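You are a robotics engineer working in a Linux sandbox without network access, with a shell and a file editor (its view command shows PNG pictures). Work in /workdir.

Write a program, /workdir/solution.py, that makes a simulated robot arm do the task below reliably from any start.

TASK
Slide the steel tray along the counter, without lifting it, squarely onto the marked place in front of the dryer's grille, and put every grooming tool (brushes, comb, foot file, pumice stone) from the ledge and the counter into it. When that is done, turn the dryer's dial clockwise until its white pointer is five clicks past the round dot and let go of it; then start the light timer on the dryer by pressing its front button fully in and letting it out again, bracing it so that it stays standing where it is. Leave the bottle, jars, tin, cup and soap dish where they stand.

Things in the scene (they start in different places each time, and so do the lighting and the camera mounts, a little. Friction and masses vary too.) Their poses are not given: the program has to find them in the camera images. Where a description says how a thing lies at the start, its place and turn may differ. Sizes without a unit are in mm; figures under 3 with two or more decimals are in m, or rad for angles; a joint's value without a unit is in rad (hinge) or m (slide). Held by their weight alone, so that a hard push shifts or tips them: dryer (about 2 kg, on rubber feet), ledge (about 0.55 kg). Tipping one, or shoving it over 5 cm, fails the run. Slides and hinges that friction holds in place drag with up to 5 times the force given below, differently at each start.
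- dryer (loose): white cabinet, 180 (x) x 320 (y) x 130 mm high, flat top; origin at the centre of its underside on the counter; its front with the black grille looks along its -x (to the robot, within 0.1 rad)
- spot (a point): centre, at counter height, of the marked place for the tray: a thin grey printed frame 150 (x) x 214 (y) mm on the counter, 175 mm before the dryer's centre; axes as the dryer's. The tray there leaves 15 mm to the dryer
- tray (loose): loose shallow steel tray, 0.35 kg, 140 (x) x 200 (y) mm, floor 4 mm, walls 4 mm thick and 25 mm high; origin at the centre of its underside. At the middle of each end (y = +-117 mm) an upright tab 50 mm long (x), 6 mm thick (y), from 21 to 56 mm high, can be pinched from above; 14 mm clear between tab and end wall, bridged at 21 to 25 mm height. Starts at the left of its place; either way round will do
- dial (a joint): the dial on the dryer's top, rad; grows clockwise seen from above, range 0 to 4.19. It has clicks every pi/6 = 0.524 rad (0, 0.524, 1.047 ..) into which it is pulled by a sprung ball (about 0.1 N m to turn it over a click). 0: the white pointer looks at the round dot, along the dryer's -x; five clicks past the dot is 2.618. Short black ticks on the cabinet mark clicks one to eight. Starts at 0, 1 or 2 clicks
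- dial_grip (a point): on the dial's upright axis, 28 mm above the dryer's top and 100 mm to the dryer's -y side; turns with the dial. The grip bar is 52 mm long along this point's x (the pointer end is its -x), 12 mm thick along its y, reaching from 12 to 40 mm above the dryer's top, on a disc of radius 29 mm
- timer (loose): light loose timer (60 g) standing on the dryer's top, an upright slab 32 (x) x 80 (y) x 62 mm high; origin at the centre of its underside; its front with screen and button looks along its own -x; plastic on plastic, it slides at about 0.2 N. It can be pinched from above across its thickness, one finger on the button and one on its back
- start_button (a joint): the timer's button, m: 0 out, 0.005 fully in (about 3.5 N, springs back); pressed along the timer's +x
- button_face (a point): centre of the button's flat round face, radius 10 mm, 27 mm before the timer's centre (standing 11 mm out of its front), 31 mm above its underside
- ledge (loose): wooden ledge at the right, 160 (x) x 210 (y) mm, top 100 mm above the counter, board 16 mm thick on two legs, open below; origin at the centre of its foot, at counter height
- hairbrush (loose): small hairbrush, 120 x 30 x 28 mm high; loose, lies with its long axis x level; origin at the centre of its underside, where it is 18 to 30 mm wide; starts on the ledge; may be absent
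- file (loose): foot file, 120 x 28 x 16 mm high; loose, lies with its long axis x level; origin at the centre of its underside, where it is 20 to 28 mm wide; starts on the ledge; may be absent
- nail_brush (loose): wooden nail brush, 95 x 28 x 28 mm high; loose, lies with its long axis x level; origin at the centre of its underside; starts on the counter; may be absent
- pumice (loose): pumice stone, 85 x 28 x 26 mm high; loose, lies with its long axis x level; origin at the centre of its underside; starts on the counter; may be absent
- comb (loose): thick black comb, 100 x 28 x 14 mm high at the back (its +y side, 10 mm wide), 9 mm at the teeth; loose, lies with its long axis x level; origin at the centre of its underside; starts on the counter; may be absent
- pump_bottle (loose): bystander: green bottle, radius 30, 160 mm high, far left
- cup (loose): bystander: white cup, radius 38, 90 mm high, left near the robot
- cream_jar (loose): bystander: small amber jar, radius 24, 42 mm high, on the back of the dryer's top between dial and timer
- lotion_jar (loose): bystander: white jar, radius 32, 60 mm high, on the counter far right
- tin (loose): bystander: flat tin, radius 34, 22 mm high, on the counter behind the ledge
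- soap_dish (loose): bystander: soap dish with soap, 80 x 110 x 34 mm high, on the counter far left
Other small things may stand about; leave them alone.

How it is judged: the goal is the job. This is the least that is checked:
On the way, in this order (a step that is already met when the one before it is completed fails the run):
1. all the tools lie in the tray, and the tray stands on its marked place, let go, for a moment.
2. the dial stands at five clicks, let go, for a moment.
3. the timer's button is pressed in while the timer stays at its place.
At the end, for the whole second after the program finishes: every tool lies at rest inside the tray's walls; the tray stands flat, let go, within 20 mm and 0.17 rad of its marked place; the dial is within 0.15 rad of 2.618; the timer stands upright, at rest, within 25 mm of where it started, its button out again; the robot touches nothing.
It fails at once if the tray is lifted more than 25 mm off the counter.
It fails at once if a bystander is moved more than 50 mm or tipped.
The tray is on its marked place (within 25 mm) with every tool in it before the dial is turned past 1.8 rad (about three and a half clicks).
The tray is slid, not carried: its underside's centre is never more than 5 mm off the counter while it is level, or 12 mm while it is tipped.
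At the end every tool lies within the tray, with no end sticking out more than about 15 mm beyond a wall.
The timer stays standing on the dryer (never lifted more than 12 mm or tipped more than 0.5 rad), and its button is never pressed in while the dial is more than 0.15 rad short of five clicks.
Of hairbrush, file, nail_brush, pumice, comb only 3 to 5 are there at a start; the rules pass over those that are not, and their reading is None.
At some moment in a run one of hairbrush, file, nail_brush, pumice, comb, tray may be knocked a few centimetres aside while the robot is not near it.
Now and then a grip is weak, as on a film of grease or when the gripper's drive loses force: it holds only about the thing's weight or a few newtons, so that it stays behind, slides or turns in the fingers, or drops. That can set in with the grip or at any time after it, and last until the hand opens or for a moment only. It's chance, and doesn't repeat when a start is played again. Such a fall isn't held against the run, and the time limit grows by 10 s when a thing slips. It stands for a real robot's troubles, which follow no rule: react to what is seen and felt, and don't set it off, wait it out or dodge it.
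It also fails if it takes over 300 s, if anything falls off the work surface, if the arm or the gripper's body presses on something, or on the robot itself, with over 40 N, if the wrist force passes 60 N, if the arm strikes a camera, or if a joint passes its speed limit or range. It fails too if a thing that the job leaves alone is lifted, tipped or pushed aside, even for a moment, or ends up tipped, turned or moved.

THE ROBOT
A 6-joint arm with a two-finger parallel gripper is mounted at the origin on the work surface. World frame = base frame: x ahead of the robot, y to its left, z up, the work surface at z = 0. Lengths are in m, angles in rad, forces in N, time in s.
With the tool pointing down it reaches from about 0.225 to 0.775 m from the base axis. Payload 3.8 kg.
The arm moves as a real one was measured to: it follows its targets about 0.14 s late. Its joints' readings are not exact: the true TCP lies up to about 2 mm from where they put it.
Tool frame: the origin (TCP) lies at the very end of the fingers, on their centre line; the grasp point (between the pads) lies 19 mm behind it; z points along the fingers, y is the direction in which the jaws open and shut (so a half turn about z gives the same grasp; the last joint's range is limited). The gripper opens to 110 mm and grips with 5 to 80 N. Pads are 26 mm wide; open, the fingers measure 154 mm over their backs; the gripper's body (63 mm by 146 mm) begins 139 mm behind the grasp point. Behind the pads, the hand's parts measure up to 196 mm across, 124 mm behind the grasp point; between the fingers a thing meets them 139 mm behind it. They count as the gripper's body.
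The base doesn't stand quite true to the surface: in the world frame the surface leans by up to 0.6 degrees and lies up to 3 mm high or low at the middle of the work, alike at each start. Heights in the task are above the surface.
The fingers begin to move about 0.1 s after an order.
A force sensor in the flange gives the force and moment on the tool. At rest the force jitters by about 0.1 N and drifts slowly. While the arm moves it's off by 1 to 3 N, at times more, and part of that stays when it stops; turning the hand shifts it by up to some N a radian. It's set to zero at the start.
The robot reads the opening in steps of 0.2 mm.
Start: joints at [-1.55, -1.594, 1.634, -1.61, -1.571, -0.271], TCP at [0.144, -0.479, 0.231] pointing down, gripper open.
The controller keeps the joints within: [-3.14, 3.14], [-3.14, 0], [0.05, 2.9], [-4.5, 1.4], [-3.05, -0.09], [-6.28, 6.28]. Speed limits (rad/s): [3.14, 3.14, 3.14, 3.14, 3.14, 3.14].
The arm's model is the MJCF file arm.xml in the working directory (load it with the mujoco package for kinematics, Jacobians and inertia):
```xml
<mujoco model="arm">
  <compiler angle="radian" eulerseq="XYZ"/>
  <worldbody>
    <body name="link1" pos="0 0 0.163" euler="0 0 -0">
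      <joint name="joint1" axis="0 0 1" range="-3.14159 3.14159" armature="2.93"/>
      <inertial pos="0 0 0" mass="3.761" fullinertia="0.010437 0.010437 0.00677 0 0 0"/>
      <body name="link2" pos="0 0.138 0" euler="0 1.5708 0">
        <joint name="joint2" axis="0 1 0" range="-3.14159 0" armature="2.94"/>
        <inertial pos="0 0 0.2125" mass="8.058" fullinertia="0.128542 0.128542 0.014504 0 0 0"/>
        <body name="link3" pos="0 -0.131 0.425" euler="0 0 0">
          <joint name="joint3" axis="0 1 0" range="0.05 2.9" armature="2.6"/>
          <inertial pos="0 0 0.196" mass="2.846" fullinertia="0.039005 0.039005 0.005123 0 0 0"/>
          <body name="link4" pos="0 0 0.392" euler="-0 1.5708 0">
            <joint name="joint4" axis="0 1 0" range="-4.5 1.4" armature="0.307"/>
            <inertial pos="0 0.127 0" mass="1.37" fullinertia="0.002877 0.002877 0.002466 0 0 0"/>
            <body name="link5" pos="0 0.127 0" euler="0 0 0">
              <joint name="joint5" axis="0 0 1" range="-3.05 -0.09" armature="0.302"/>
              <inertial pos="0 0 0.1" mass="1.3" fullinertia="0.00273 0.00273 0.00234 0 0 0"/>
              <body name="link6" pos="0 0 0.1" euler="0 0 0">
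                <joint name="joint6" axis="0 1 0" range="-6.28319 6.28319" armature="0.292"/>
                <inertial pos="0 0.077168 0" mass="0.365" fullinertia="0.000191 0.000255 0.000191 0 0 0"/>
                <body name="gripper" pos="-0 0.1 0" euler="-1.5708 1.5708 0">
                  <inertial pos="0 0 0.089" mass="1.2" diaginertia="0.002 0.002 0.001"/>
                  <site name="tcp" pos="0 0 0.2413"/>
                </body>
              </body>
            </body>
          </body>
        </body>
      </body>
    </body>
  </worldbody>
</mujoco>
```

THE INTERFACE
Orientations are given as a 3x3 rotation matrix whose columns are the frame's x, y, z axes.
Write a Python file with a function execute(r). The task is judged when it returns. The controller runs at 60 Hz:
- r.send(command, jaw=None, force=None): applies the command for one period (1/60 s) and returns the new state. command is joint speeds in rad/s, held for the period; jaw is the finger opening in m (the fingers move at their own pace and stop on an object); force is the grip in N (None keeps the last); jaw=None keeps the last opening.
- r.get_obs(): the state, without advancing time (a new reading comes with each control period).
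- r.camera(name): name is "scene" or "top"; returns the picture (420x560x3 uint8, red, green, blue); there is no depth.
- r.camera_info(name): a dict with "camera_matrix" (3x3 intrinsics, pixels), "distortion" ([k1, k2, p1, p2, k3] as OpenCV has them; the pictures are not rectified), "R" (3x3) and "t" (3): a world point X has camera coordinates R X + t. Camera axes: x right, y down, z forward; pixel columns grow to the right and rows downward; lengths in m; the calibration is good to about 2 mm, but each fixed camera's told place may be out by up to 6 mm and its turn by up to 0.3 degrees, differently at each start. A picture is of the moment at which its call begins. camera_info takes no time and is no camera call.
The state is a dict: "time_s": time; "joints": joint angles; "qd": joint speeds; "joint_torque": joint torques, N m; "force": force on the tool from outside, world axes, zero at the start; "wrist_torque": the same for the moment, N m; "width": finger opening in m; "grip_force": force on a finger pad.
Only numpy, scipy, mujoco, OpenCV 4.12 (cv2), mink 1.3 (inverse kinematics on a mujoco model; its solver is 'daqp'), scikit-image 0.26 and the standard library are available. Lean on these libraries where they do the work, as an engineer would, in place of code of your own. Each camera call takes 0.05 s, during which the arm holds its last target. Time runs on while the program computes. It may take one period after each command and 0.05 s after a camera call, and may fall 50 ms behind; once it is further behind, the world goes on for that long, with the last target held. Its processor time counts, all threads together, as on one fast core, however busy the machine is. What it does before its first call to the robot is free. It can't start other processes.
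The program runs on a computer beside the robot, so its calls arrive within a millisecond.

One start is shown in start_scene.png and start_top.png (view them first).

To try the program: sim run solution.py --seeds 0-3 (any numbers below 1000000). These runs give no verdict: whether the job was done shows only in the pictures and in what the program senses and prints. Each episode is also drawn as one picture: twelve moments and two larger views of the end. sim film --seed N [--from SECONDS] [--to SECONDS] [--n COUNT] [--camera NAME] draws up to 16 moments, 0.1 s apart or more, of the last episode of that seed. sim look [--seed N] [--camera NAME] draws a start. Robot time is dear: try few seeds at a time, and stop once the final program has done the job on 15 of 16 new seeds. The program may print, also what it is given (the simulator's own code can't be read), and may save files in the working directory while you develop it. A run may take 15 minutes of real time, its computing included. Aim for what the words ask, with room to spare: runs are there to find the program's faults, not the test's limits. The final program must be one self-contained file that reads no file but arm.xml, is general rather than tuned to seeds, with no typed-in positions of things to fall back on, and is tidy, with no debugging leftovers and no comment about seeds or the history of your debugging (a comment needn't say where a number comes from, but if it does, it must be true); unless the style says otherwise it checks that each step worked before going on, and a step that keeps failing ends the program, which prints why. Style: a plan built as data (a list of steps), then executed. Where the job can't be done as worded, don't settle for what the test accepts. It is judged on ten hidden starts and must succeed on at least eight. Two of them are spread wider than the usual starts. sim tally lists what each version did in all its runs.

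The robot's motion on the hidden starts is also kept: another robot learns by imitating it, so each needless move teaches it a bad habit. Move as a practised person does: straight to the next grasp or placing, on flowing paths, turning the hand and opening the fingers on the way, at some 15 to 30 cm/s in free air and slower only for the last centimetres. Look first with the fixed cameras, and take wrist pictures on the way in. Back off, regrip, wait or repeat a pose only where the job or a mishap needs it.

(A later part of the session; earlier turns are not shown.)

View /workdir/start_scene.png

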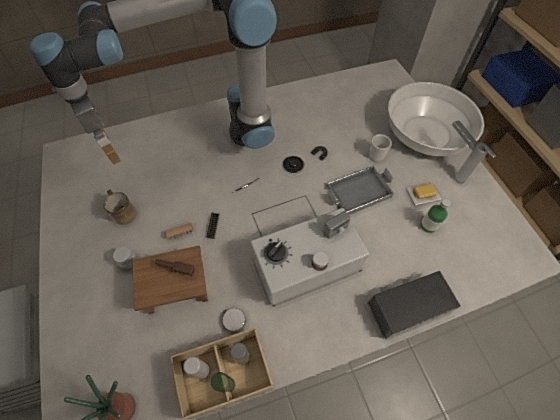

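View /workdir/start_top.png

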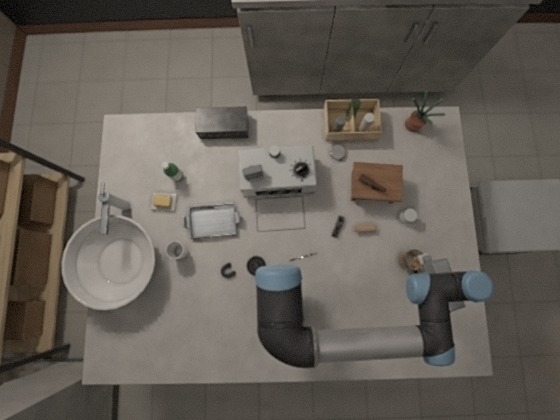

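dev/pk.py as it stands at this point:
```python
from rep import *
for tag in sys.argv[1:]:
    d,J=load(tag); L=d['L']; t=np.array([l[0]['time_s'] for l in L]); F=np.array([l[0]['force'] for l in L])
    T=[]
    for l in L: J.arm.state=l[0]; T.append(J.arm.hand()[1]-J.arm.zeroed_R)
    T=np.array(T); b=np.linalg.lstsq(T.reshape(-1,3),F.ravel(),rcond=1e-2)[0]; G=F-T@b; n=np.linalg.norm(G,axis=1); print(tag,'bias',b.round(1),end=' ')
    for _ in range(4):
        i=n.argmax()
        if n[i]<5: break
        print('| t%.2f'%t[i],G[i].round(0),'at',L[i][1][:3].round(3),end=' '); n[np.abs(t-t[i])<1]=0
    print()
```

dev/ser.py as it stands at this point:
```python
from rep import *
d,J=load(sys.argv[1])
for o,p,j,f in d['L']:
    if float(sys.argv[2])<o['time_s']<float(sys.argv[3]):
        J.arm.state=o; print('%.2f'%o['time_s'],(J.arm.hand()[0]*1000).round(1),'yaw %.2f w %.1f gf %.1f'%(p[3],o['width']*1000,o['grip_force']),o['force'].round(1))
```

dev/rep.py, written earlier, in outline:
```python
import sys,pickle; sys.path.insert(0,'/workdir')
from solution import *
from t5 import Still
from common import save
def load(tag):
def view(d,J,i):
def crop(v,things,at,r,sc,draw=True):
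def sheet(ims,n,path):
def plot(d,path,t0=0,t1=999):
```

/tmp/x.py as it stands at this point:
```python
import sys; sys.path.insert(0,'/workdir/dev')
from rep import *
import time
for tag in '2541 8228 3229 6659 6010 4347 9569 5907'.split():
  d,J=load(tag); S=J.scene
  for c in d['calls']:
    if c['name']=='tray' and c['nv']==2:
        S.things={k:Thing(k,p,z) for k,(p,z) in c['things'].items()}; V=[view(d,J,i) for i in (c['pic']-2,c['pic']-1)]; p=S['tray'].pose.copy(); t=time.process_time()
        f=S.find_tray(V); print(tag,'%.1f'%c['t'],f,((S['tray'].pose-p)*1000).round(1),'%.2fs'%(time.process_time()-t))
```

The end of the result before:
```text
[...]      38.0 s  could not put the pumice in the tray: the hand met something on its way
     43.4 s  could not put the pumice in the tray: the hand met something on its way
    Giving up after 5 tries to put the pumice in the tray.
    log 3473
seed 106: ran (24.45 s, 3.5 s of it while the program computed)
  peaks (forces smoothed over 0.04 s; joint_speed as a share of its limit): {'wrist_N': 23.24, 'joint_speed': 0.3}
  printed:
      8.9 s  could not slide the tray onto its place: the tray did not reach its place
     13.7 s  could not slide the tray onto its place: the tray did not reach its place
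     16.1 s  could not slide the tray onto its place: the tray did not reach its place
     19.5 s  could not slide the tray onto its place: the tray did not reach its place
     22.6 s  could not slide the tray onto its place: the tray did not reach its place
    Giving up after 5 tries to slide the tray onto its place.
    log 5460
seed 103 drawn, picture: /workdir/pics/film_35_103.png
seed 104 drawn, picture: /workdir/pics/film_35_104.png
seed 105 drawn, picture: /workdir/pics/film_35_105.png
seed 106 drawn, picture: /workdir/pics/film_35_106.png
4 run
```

```bash
cd /workdir && export OPENBLAS_NUM_THREADS=1 OMP_NUM_THREADS=1; python dev/pk.py 6659 4623 3473 5460; sim tally | tail -2; python dev/t5.py 'data/r[345][46][267][03].pkl'; python dev/rep.py 4623 | tail -32; cp /tmp/c.png /tmp/c1.png; cp /tmp/d.png /tmp/d1.png
```

View /workdir/pics/film_35_104.png

View /workdir/pics/film_35_105.png

View /workdir/pics/film_35_106.png

```text
6659 bias [-1.6  2.7 -1.9] | t34.77 [-6. -2.  3.] at [ 0.647 -0.051  0.147] 
4623 bias [-1.2  1.9  2.3] | t34.44 [ 3.  3. 63.] at [ 0.211 -0.541  0.082] | t35.97 [ 0.  7. 60.] at [ 0.196 -0.61   0.086] | t41.83 [ 0. -2. 27.] at [0.429 0.14  0.065] | t38.32 [ 3.  3. 13.] at [ 0.183 -0.657  0.009] 
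3473 bias [ 4.9  2.4 -7.1] | t22.35 [ -5. -19.  43.] at [0.237 0.551 0.044] | t27.25 [ 11. -38.  22.] at [0.293 0.554 0.108] | t37.36 [  1. -15.   7.] at [0.242 0.551 0.048] | t42.67 [ -0. -15.   5.] at [0.243 0.551 0.055] 
5460 bias [ 3.1  3.3 -0. ] | t16.00 [-10.  17.   6.] at [ 0.467 -0.048  0.034] | t22.20 [-12.  10.   9.] at [ 0.466 -0.046  0.034] | t13.29 [-7.  1. 16.] at [ 0.462 -0.014  0.034] | t19.07 [-8. 13.  7.] at [ 0.468 -0.046  0.034] 
version 6, dev/wrap.py: 8 runs, on seeds 100-106; peak wrist force 49 N, highest fall 2 mm, largest shift of a thing to be left alone 738 mm
The program as it stands hasn't run.
3473 2.8s clicks 1 timer   | file 0.63 s8 o56 t[0. 0.] room 7 | hair 0.63 s12 o58 t[0. 0.] room 7 | pumi 0.37 s-12 o56 t[0. 0.] room 9 | nail 0.71 slide the tr
4623 2.6s clicks 1 timer   | file 0.47 s8 o56 t[0. 0.] room 7 | hair 0.54 s12 o58 t[0. 0.] room 7 | comb 0.57 | nail 0.24 slide the tr
5460 3.0s clicks 1 timer   | file 0.63 s8 o56 t[0. 0.] room 7 | hair 0.53 s12 o58 t[0. 0.] room 7 | comb 0.70 | pumi 0.56 | nail 0.65 slide the tr
4.4 tray       nv1       None
9.1 file       nv1       None
9.9 tray       nv2       None
12.4 tray       nv1       None
15.6 hairbrush  nv1       None
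16.6 tray       nv2       None
16.6 file       nv2       share 0.55 gain 539 vis 0.86 d [ 0.4 -1.1 30.6]
18.5 tray       nv1       None
21.9 comb       nv1       None
22.7 tray       nv2       None
22.7 file       nv2       share 0.61 gain 685 vis 0.86 d [ 1.2 -1.1  3.6]
22.7 hairbrush  nv2       share 0.64 gain 732 vis 0.89 d [ 0.9 -0.  17.7]
24.8 tray       nv1       None
28.6 nail_brush nv1       None
29.6 tray       nv2       None
29.6 file       nv2       share 0.64 gain 719 vis 0.86 d [ 0.6 -1.2 17. ]
29.6 hairbrush  nv2       share 0.53 gain 335 vis 0.89 d [ 1.6 -0.1 15.1]
29.6 comb       nv2       share 0.58 gain 719 vis 1.00 d [ 3.9 -4.1 16.3]
32.3 tray       nv2       None
34.0 nail_brush nv1       None
35.8 nail_brush nv1       None
37.1 nail_brush nv1       None
38.1 tray       nv2       None
38.1 file       nv2       share 0.67 gain 781 vis 0.86 d [ 0.8 -1.2 15.9]
38.1 hairbrush  nv2       share 0.39 gain 224 vis 0.89 d [ 7.5 -0.7  5.1]
38.1 comb       nv2       share 0.61 gain 755 vis 1.00 d [ 2.6 -3.5 28.1]
41.5 tray       nv1       None
43.8 tray       nv2       None
```

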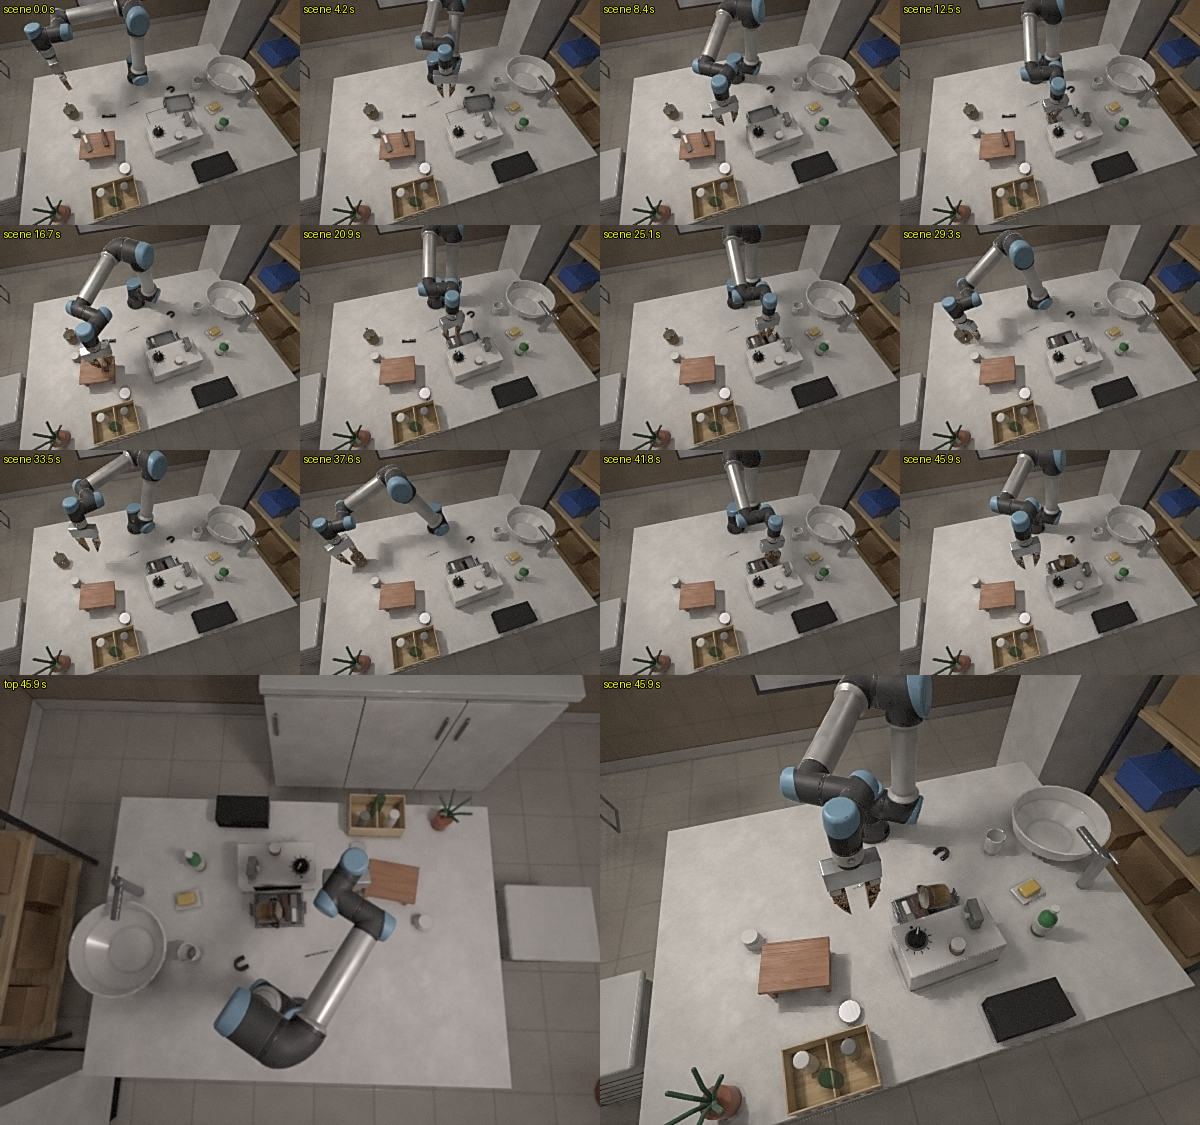

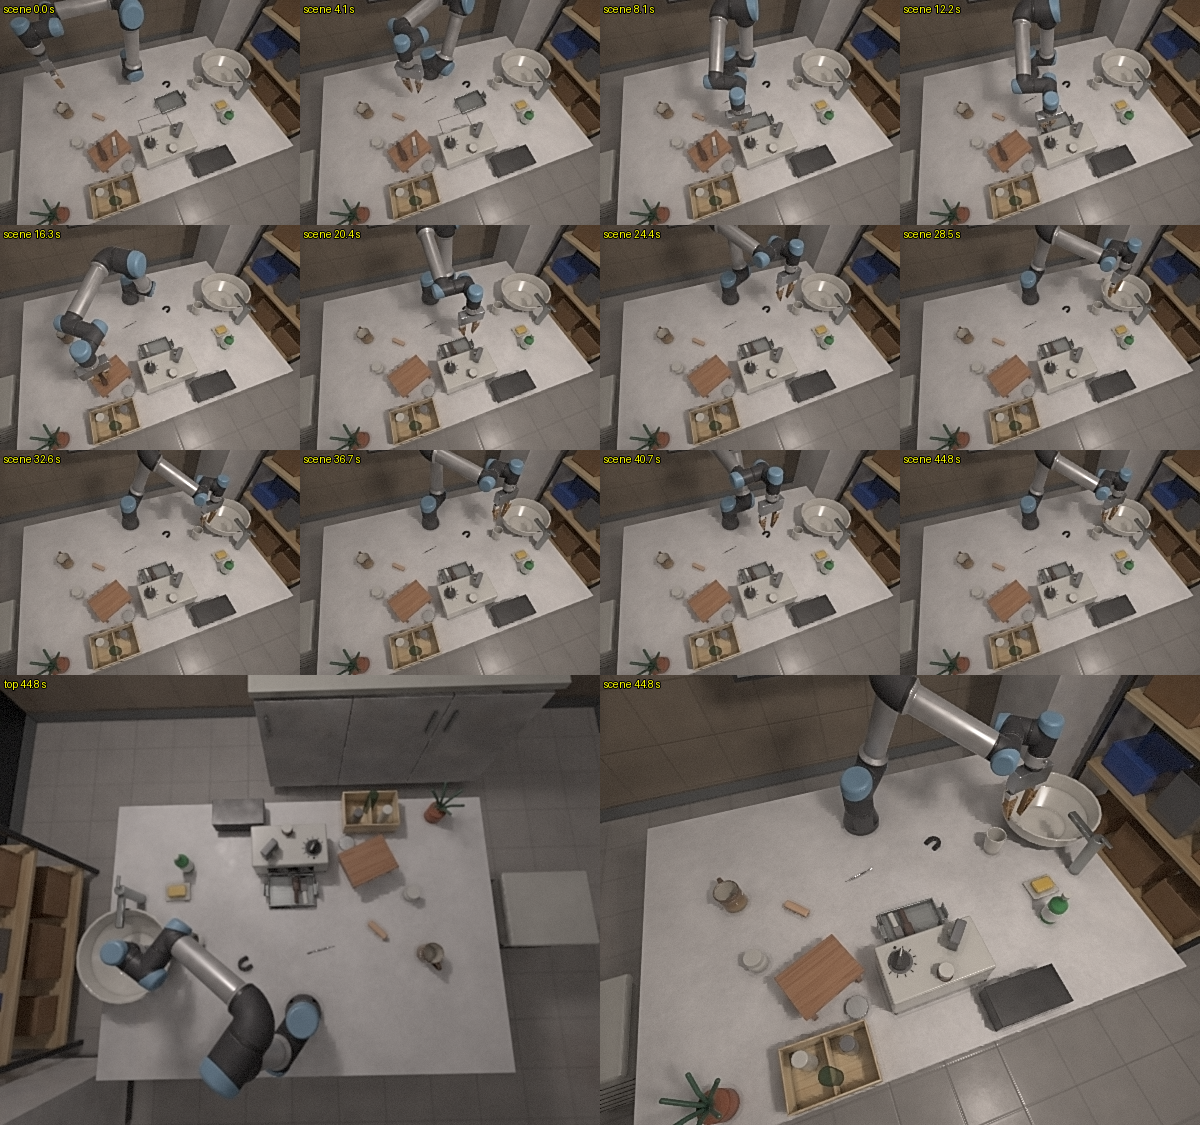

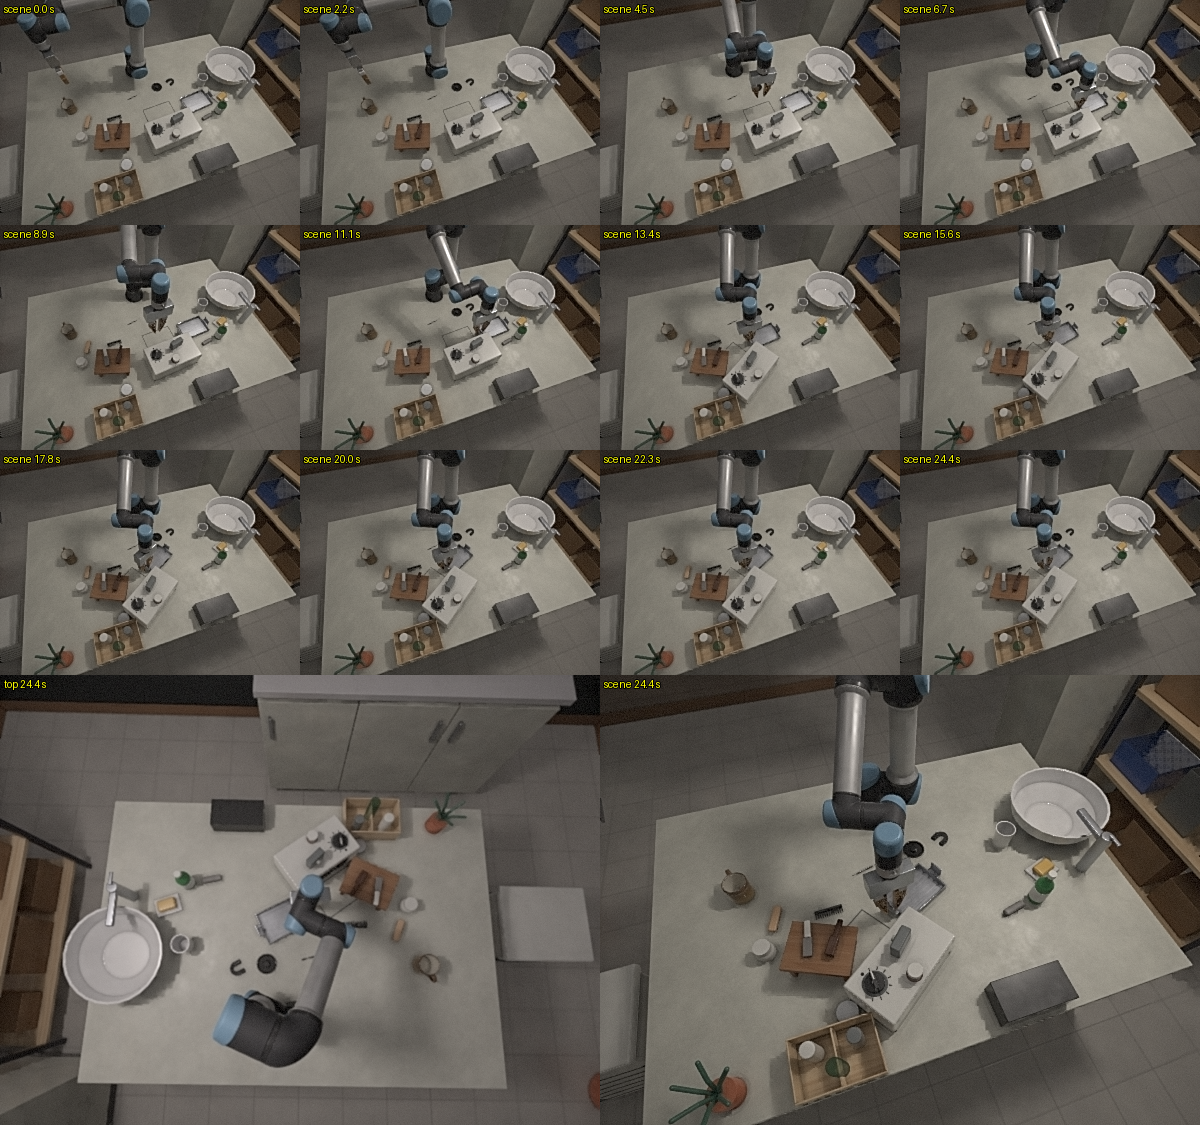

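```bash
cd /workdir && export OPENBLAS_NUM_THREADS=1 OMP_NUM_THREADS=1; python dev/rep.py 5460 | head; python dev/ser.py 5460 5.5 13.6 | awk 'NR%8==0'; python - <<'E'
import sys; sys.path.insert(0,'/workdir/dev')
from rep import *
d,J=load('5460'); ims=[]
print(d['spot'],[(c['t'],c['things']['tray'][0]) for c in d['calls'] if c['name']=='tray'])
T=[Thing(k,p,z) for k,(p,z) in d['calls'][0]['things'].items()]
for i,(c,o,im) in enumerate(d['P'][:16]):
    if i in(1,3): continue
    a=crop(view(d,J,i),T,np.array([.45,.25,0]),70,3); cv2.putText(a,'%.1f'%o['time_s'],(3,15),0,.6,(255,255,0)); ims.append(a)
sheet(ims,4,'/tmp/c.png')
E
```

View /tmp/c.png

```text
4.8 tray       nv1       None
10.3 tray       nv1       None
17.0 tray       nv1       None
5.62 [461.8 241.3  38.9] yaw 3.28 w 40.0 gf 0.0 [-3.9 -3.8  0.7]
5.76 [461.7 241.3  35. ] yaw 3.28 w 40.0 gf 0.0 [-4.1 -3.5  0.6]
5.89 [461.7 241.3  34.1] yaw 3.28 w 30.9 gf 0.0 [-4.  -4.1  1.4]
6.03 [461.8 241.3  34. ] yaw 3.28 w 12.6 gf 0.0 [-4.2 -3.8  1.6]
6.16 [461.7 241.3  34. ] yaw 3.28 w 3.8 gf 40.0 [-3.5 -4.3  0.8]
6.29 [461.7 240.6  34. ] yaw 3.28 w 3.8 gf 40.0 [-4.  -2.1  0.3]
6.42 [461.3 232.6  33.9] yaw 3.27 w 3.8 gf 40.0 [-3.9 -1.5 -0.5]
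6.56 [460.7 214.8  33.9] yaw 3.27 w 3.8 gf 40.0 [-4.5 -2.9 -1.7]
6.69 [460.3 204.3  33.9] yaw 3.27 w 4.3 gf 40.4 [-7.8 -3.2  3.9]
6.83 [461.1 210.   33.9] yaw 3.27 w 3.8 gf 40.0 [-3.9 -5.3  5. ]
6.96 [461.1 211.2  33.9] yaw 3.27 w 3.8 gf 40.0 [-3.8 -6.2  5.2]
7.49 [460.8 211.5  33.6] yaw 3.27 w 23.9 gf 0.0 [-4.2 -4.6  0.7]
7.62 [460.7 211.5  34.7] yaw 3.27 w 23.9 gf 0.0 [-4.3 -4.6  0. ]
7.76 [460.6 211.2  44.4] yaw 3.27 w 23.9 gf 0.0 [-3.6 -3.3 -1.6]
7.89 [462.3 204.3  66.9] yaw 3.27 w 23.9 gf 0.0 [-4.7 -1.5  0.3]
8.03 [466.9 183.5  94.2] yaw 3.27 w 23.9 gf 0.0 [-4.2 -2.3  0.9]
8.16 [472.6 155.5 119.3] yaw 3.27 w 23.9 gf 0.0 [-4.5 -2.9 -0.1]
8.29 [478.8 124.8 141.7] yaw 3.27 w 23.9 gf 0.0 [-2.8 -3.3 -0.3]
8.43 [485.2  92.7 162.1] yaw 3.27 w 23.9 gf 0.0 [-3.7 -3.3 -0.9]
8.56 [491.7  60.4 180.6] yaw 3.27 w 23.9 gf 0.0 [-4.5 -4.7 -0.9]
8.69 [496.7  34.3 194. ] yaw 3.27 w 23.9 gf 0.0 [-4.2 -4.5  0.1]
8.82 [499.2  20.7 199.5] yaw 3.27 w 23.9 gf 0.0 [-4.5 -5.2  0.5]
9.43 [499.7  17.1 200. ] yaw 3.27 w 23.9 gf 0.0 [-4.1 -3.9  0. ]
9.56 [499.6  17.4 200.4] yaw 3.27 w 23.9 gf 0.0 [-4.  -4.4  0.4]
9.69 [498.3  24.6 198.9] yaw 3.27 w 23.9 gf 0.0 [-2.8 -5.9  0.5]
9.82 [494.4  45.  190.9] yaw 3.27 w 25.3 gf 0.0 [-2.7 -4.9  0.8]
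9.96 [488.4  75.6 176.8] yaw 3.27 w 39.0 gf 0.0 [-3.3 -5.2  0.2]
10.09 [481.8 108.8 159.4] yaw 3.27 w 40.0 gf 0.0 [-3.2 -4.2  1.8]
10.22 [475.3 141.4 140. ] yaw 3.27 w 40.0 gf 0.0 [-3.4 -2.9  0.7]
10.41 [467.8 177.3 113.9] yaw 3.27 w 40.0 gf 0.0 [-2.6 -5.5  2.3]
10.54 [463.7 198.8  90.7] yaw 3.27 w 40.0 gf 0.0 [-4.7 -3.3  0.7]
10.68 [461.1 209.3  65.4] yaw 3.27 w 40.0 gf 0.0 [-4.1 -4.   0.4]
10.81 [460.4 211.2  50.4] yaw 3.27 w 40.0 gf 0.0 [-3.6 -4.3 -0.5]
10.94 [460.5 211.5  42.7] yaw 3.27 w 40.0 gf 0.0 [-4.  -4.8  0.5]
11.07 [460.5 211.5  36.9] yaw 3.27 w 40.0 gf 0.0 [-4.3 -4.7  0.7]
11.21 [460.5 211.5  34.4] yaw 3.27 w 38.1 gf 0.0 [-3.9 -4.5  0.7]
11.34 [460.5 211.5  34.1] yaw 3.27 w 21.9 gf 0.0 [-4.  -4.7  0.7]
11.47 [460.6 211.5  34. ] yaw 3.27 w 4.0 gf 27.0 [-3.2 -4.4  0.9]
11.61 [460.6 211.5  34. ] yaw 3.27 w 3.8 gf 40.0 [-3.7 -3.7  0.8]
11.74 [460.4 208.4  34. ] yaw 3.27 w 3.8 gf 40.0 [-4.1 -1.7 -0. ]
11.88 [459.6 195.9  33.9] yaw 3.26 w 4.7 gf 41.0 [-6.8  8.1  1.2]
12.01 [458.8 176.1  33.9] yaw 3.26 w 4.5 gf 40.7 [-7.9  6.4  1.8]
12.14 [458.4 154.7  33.9] yaw 3.25 w 4.3 gf 40.3 [-5.6  5.   1.2]
12.28 [457.8 133.6  33.9] yaw 3.25 w 4.5 gf 40.6 [-7.3  5.8  1.4]
12.41 [457.5 112.2  33.9] yaw 3.24 w 4.3 gf 40.4 [-6.4  6.2  2.5]
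12.54 [457.3  90.9  33.9] yaw 3.24 w 4.3 gf 40.4 [-7.1  5.2  3.1]
12.68 [457.5  69.7  33.9] yaw 3.23 w 4.5 gf 40.7 [-7.5  5.9  4.1]
12.81 [457.9  48.4  33.9] yaw 3.23 w 4.5 gf 40.6 [-8.2  6.6  4.4]
12.94 [458.9  27.   33.9] yaw 3.23 w 4.3 gf 40.5 [-7.7  6.   4.9]
13.07 [460.4   5.7  33.9] yaw 3.23 w 4.3 gf 40.5 [-7.7  5.3  5.8]
13.21 [462.4 -15.1  33.8] yaw 3.23 w 4.7 gf 40.9 [-8.3 14.   1.6]
13.34 [462.4 -19.   33.8] yaw 3.23 w 5.3 gf 41.0 [-14.    3.6  10.6]
13.47 [461.7 -14.   33.9] yaw 3.23 w 4.5 gf 39.8 [-11.1   0.6   7.7]
[0.45697753 0.06884761 0.087327  ] [(4.8417, array([0.44522925, 0.35710542, 0.14201346])), (10.2583, array([0.44523055, 0.32754052, 0.13137099])), (17.0167, array([0.41677532, 0.0538374 , 0.55425982]))]
```

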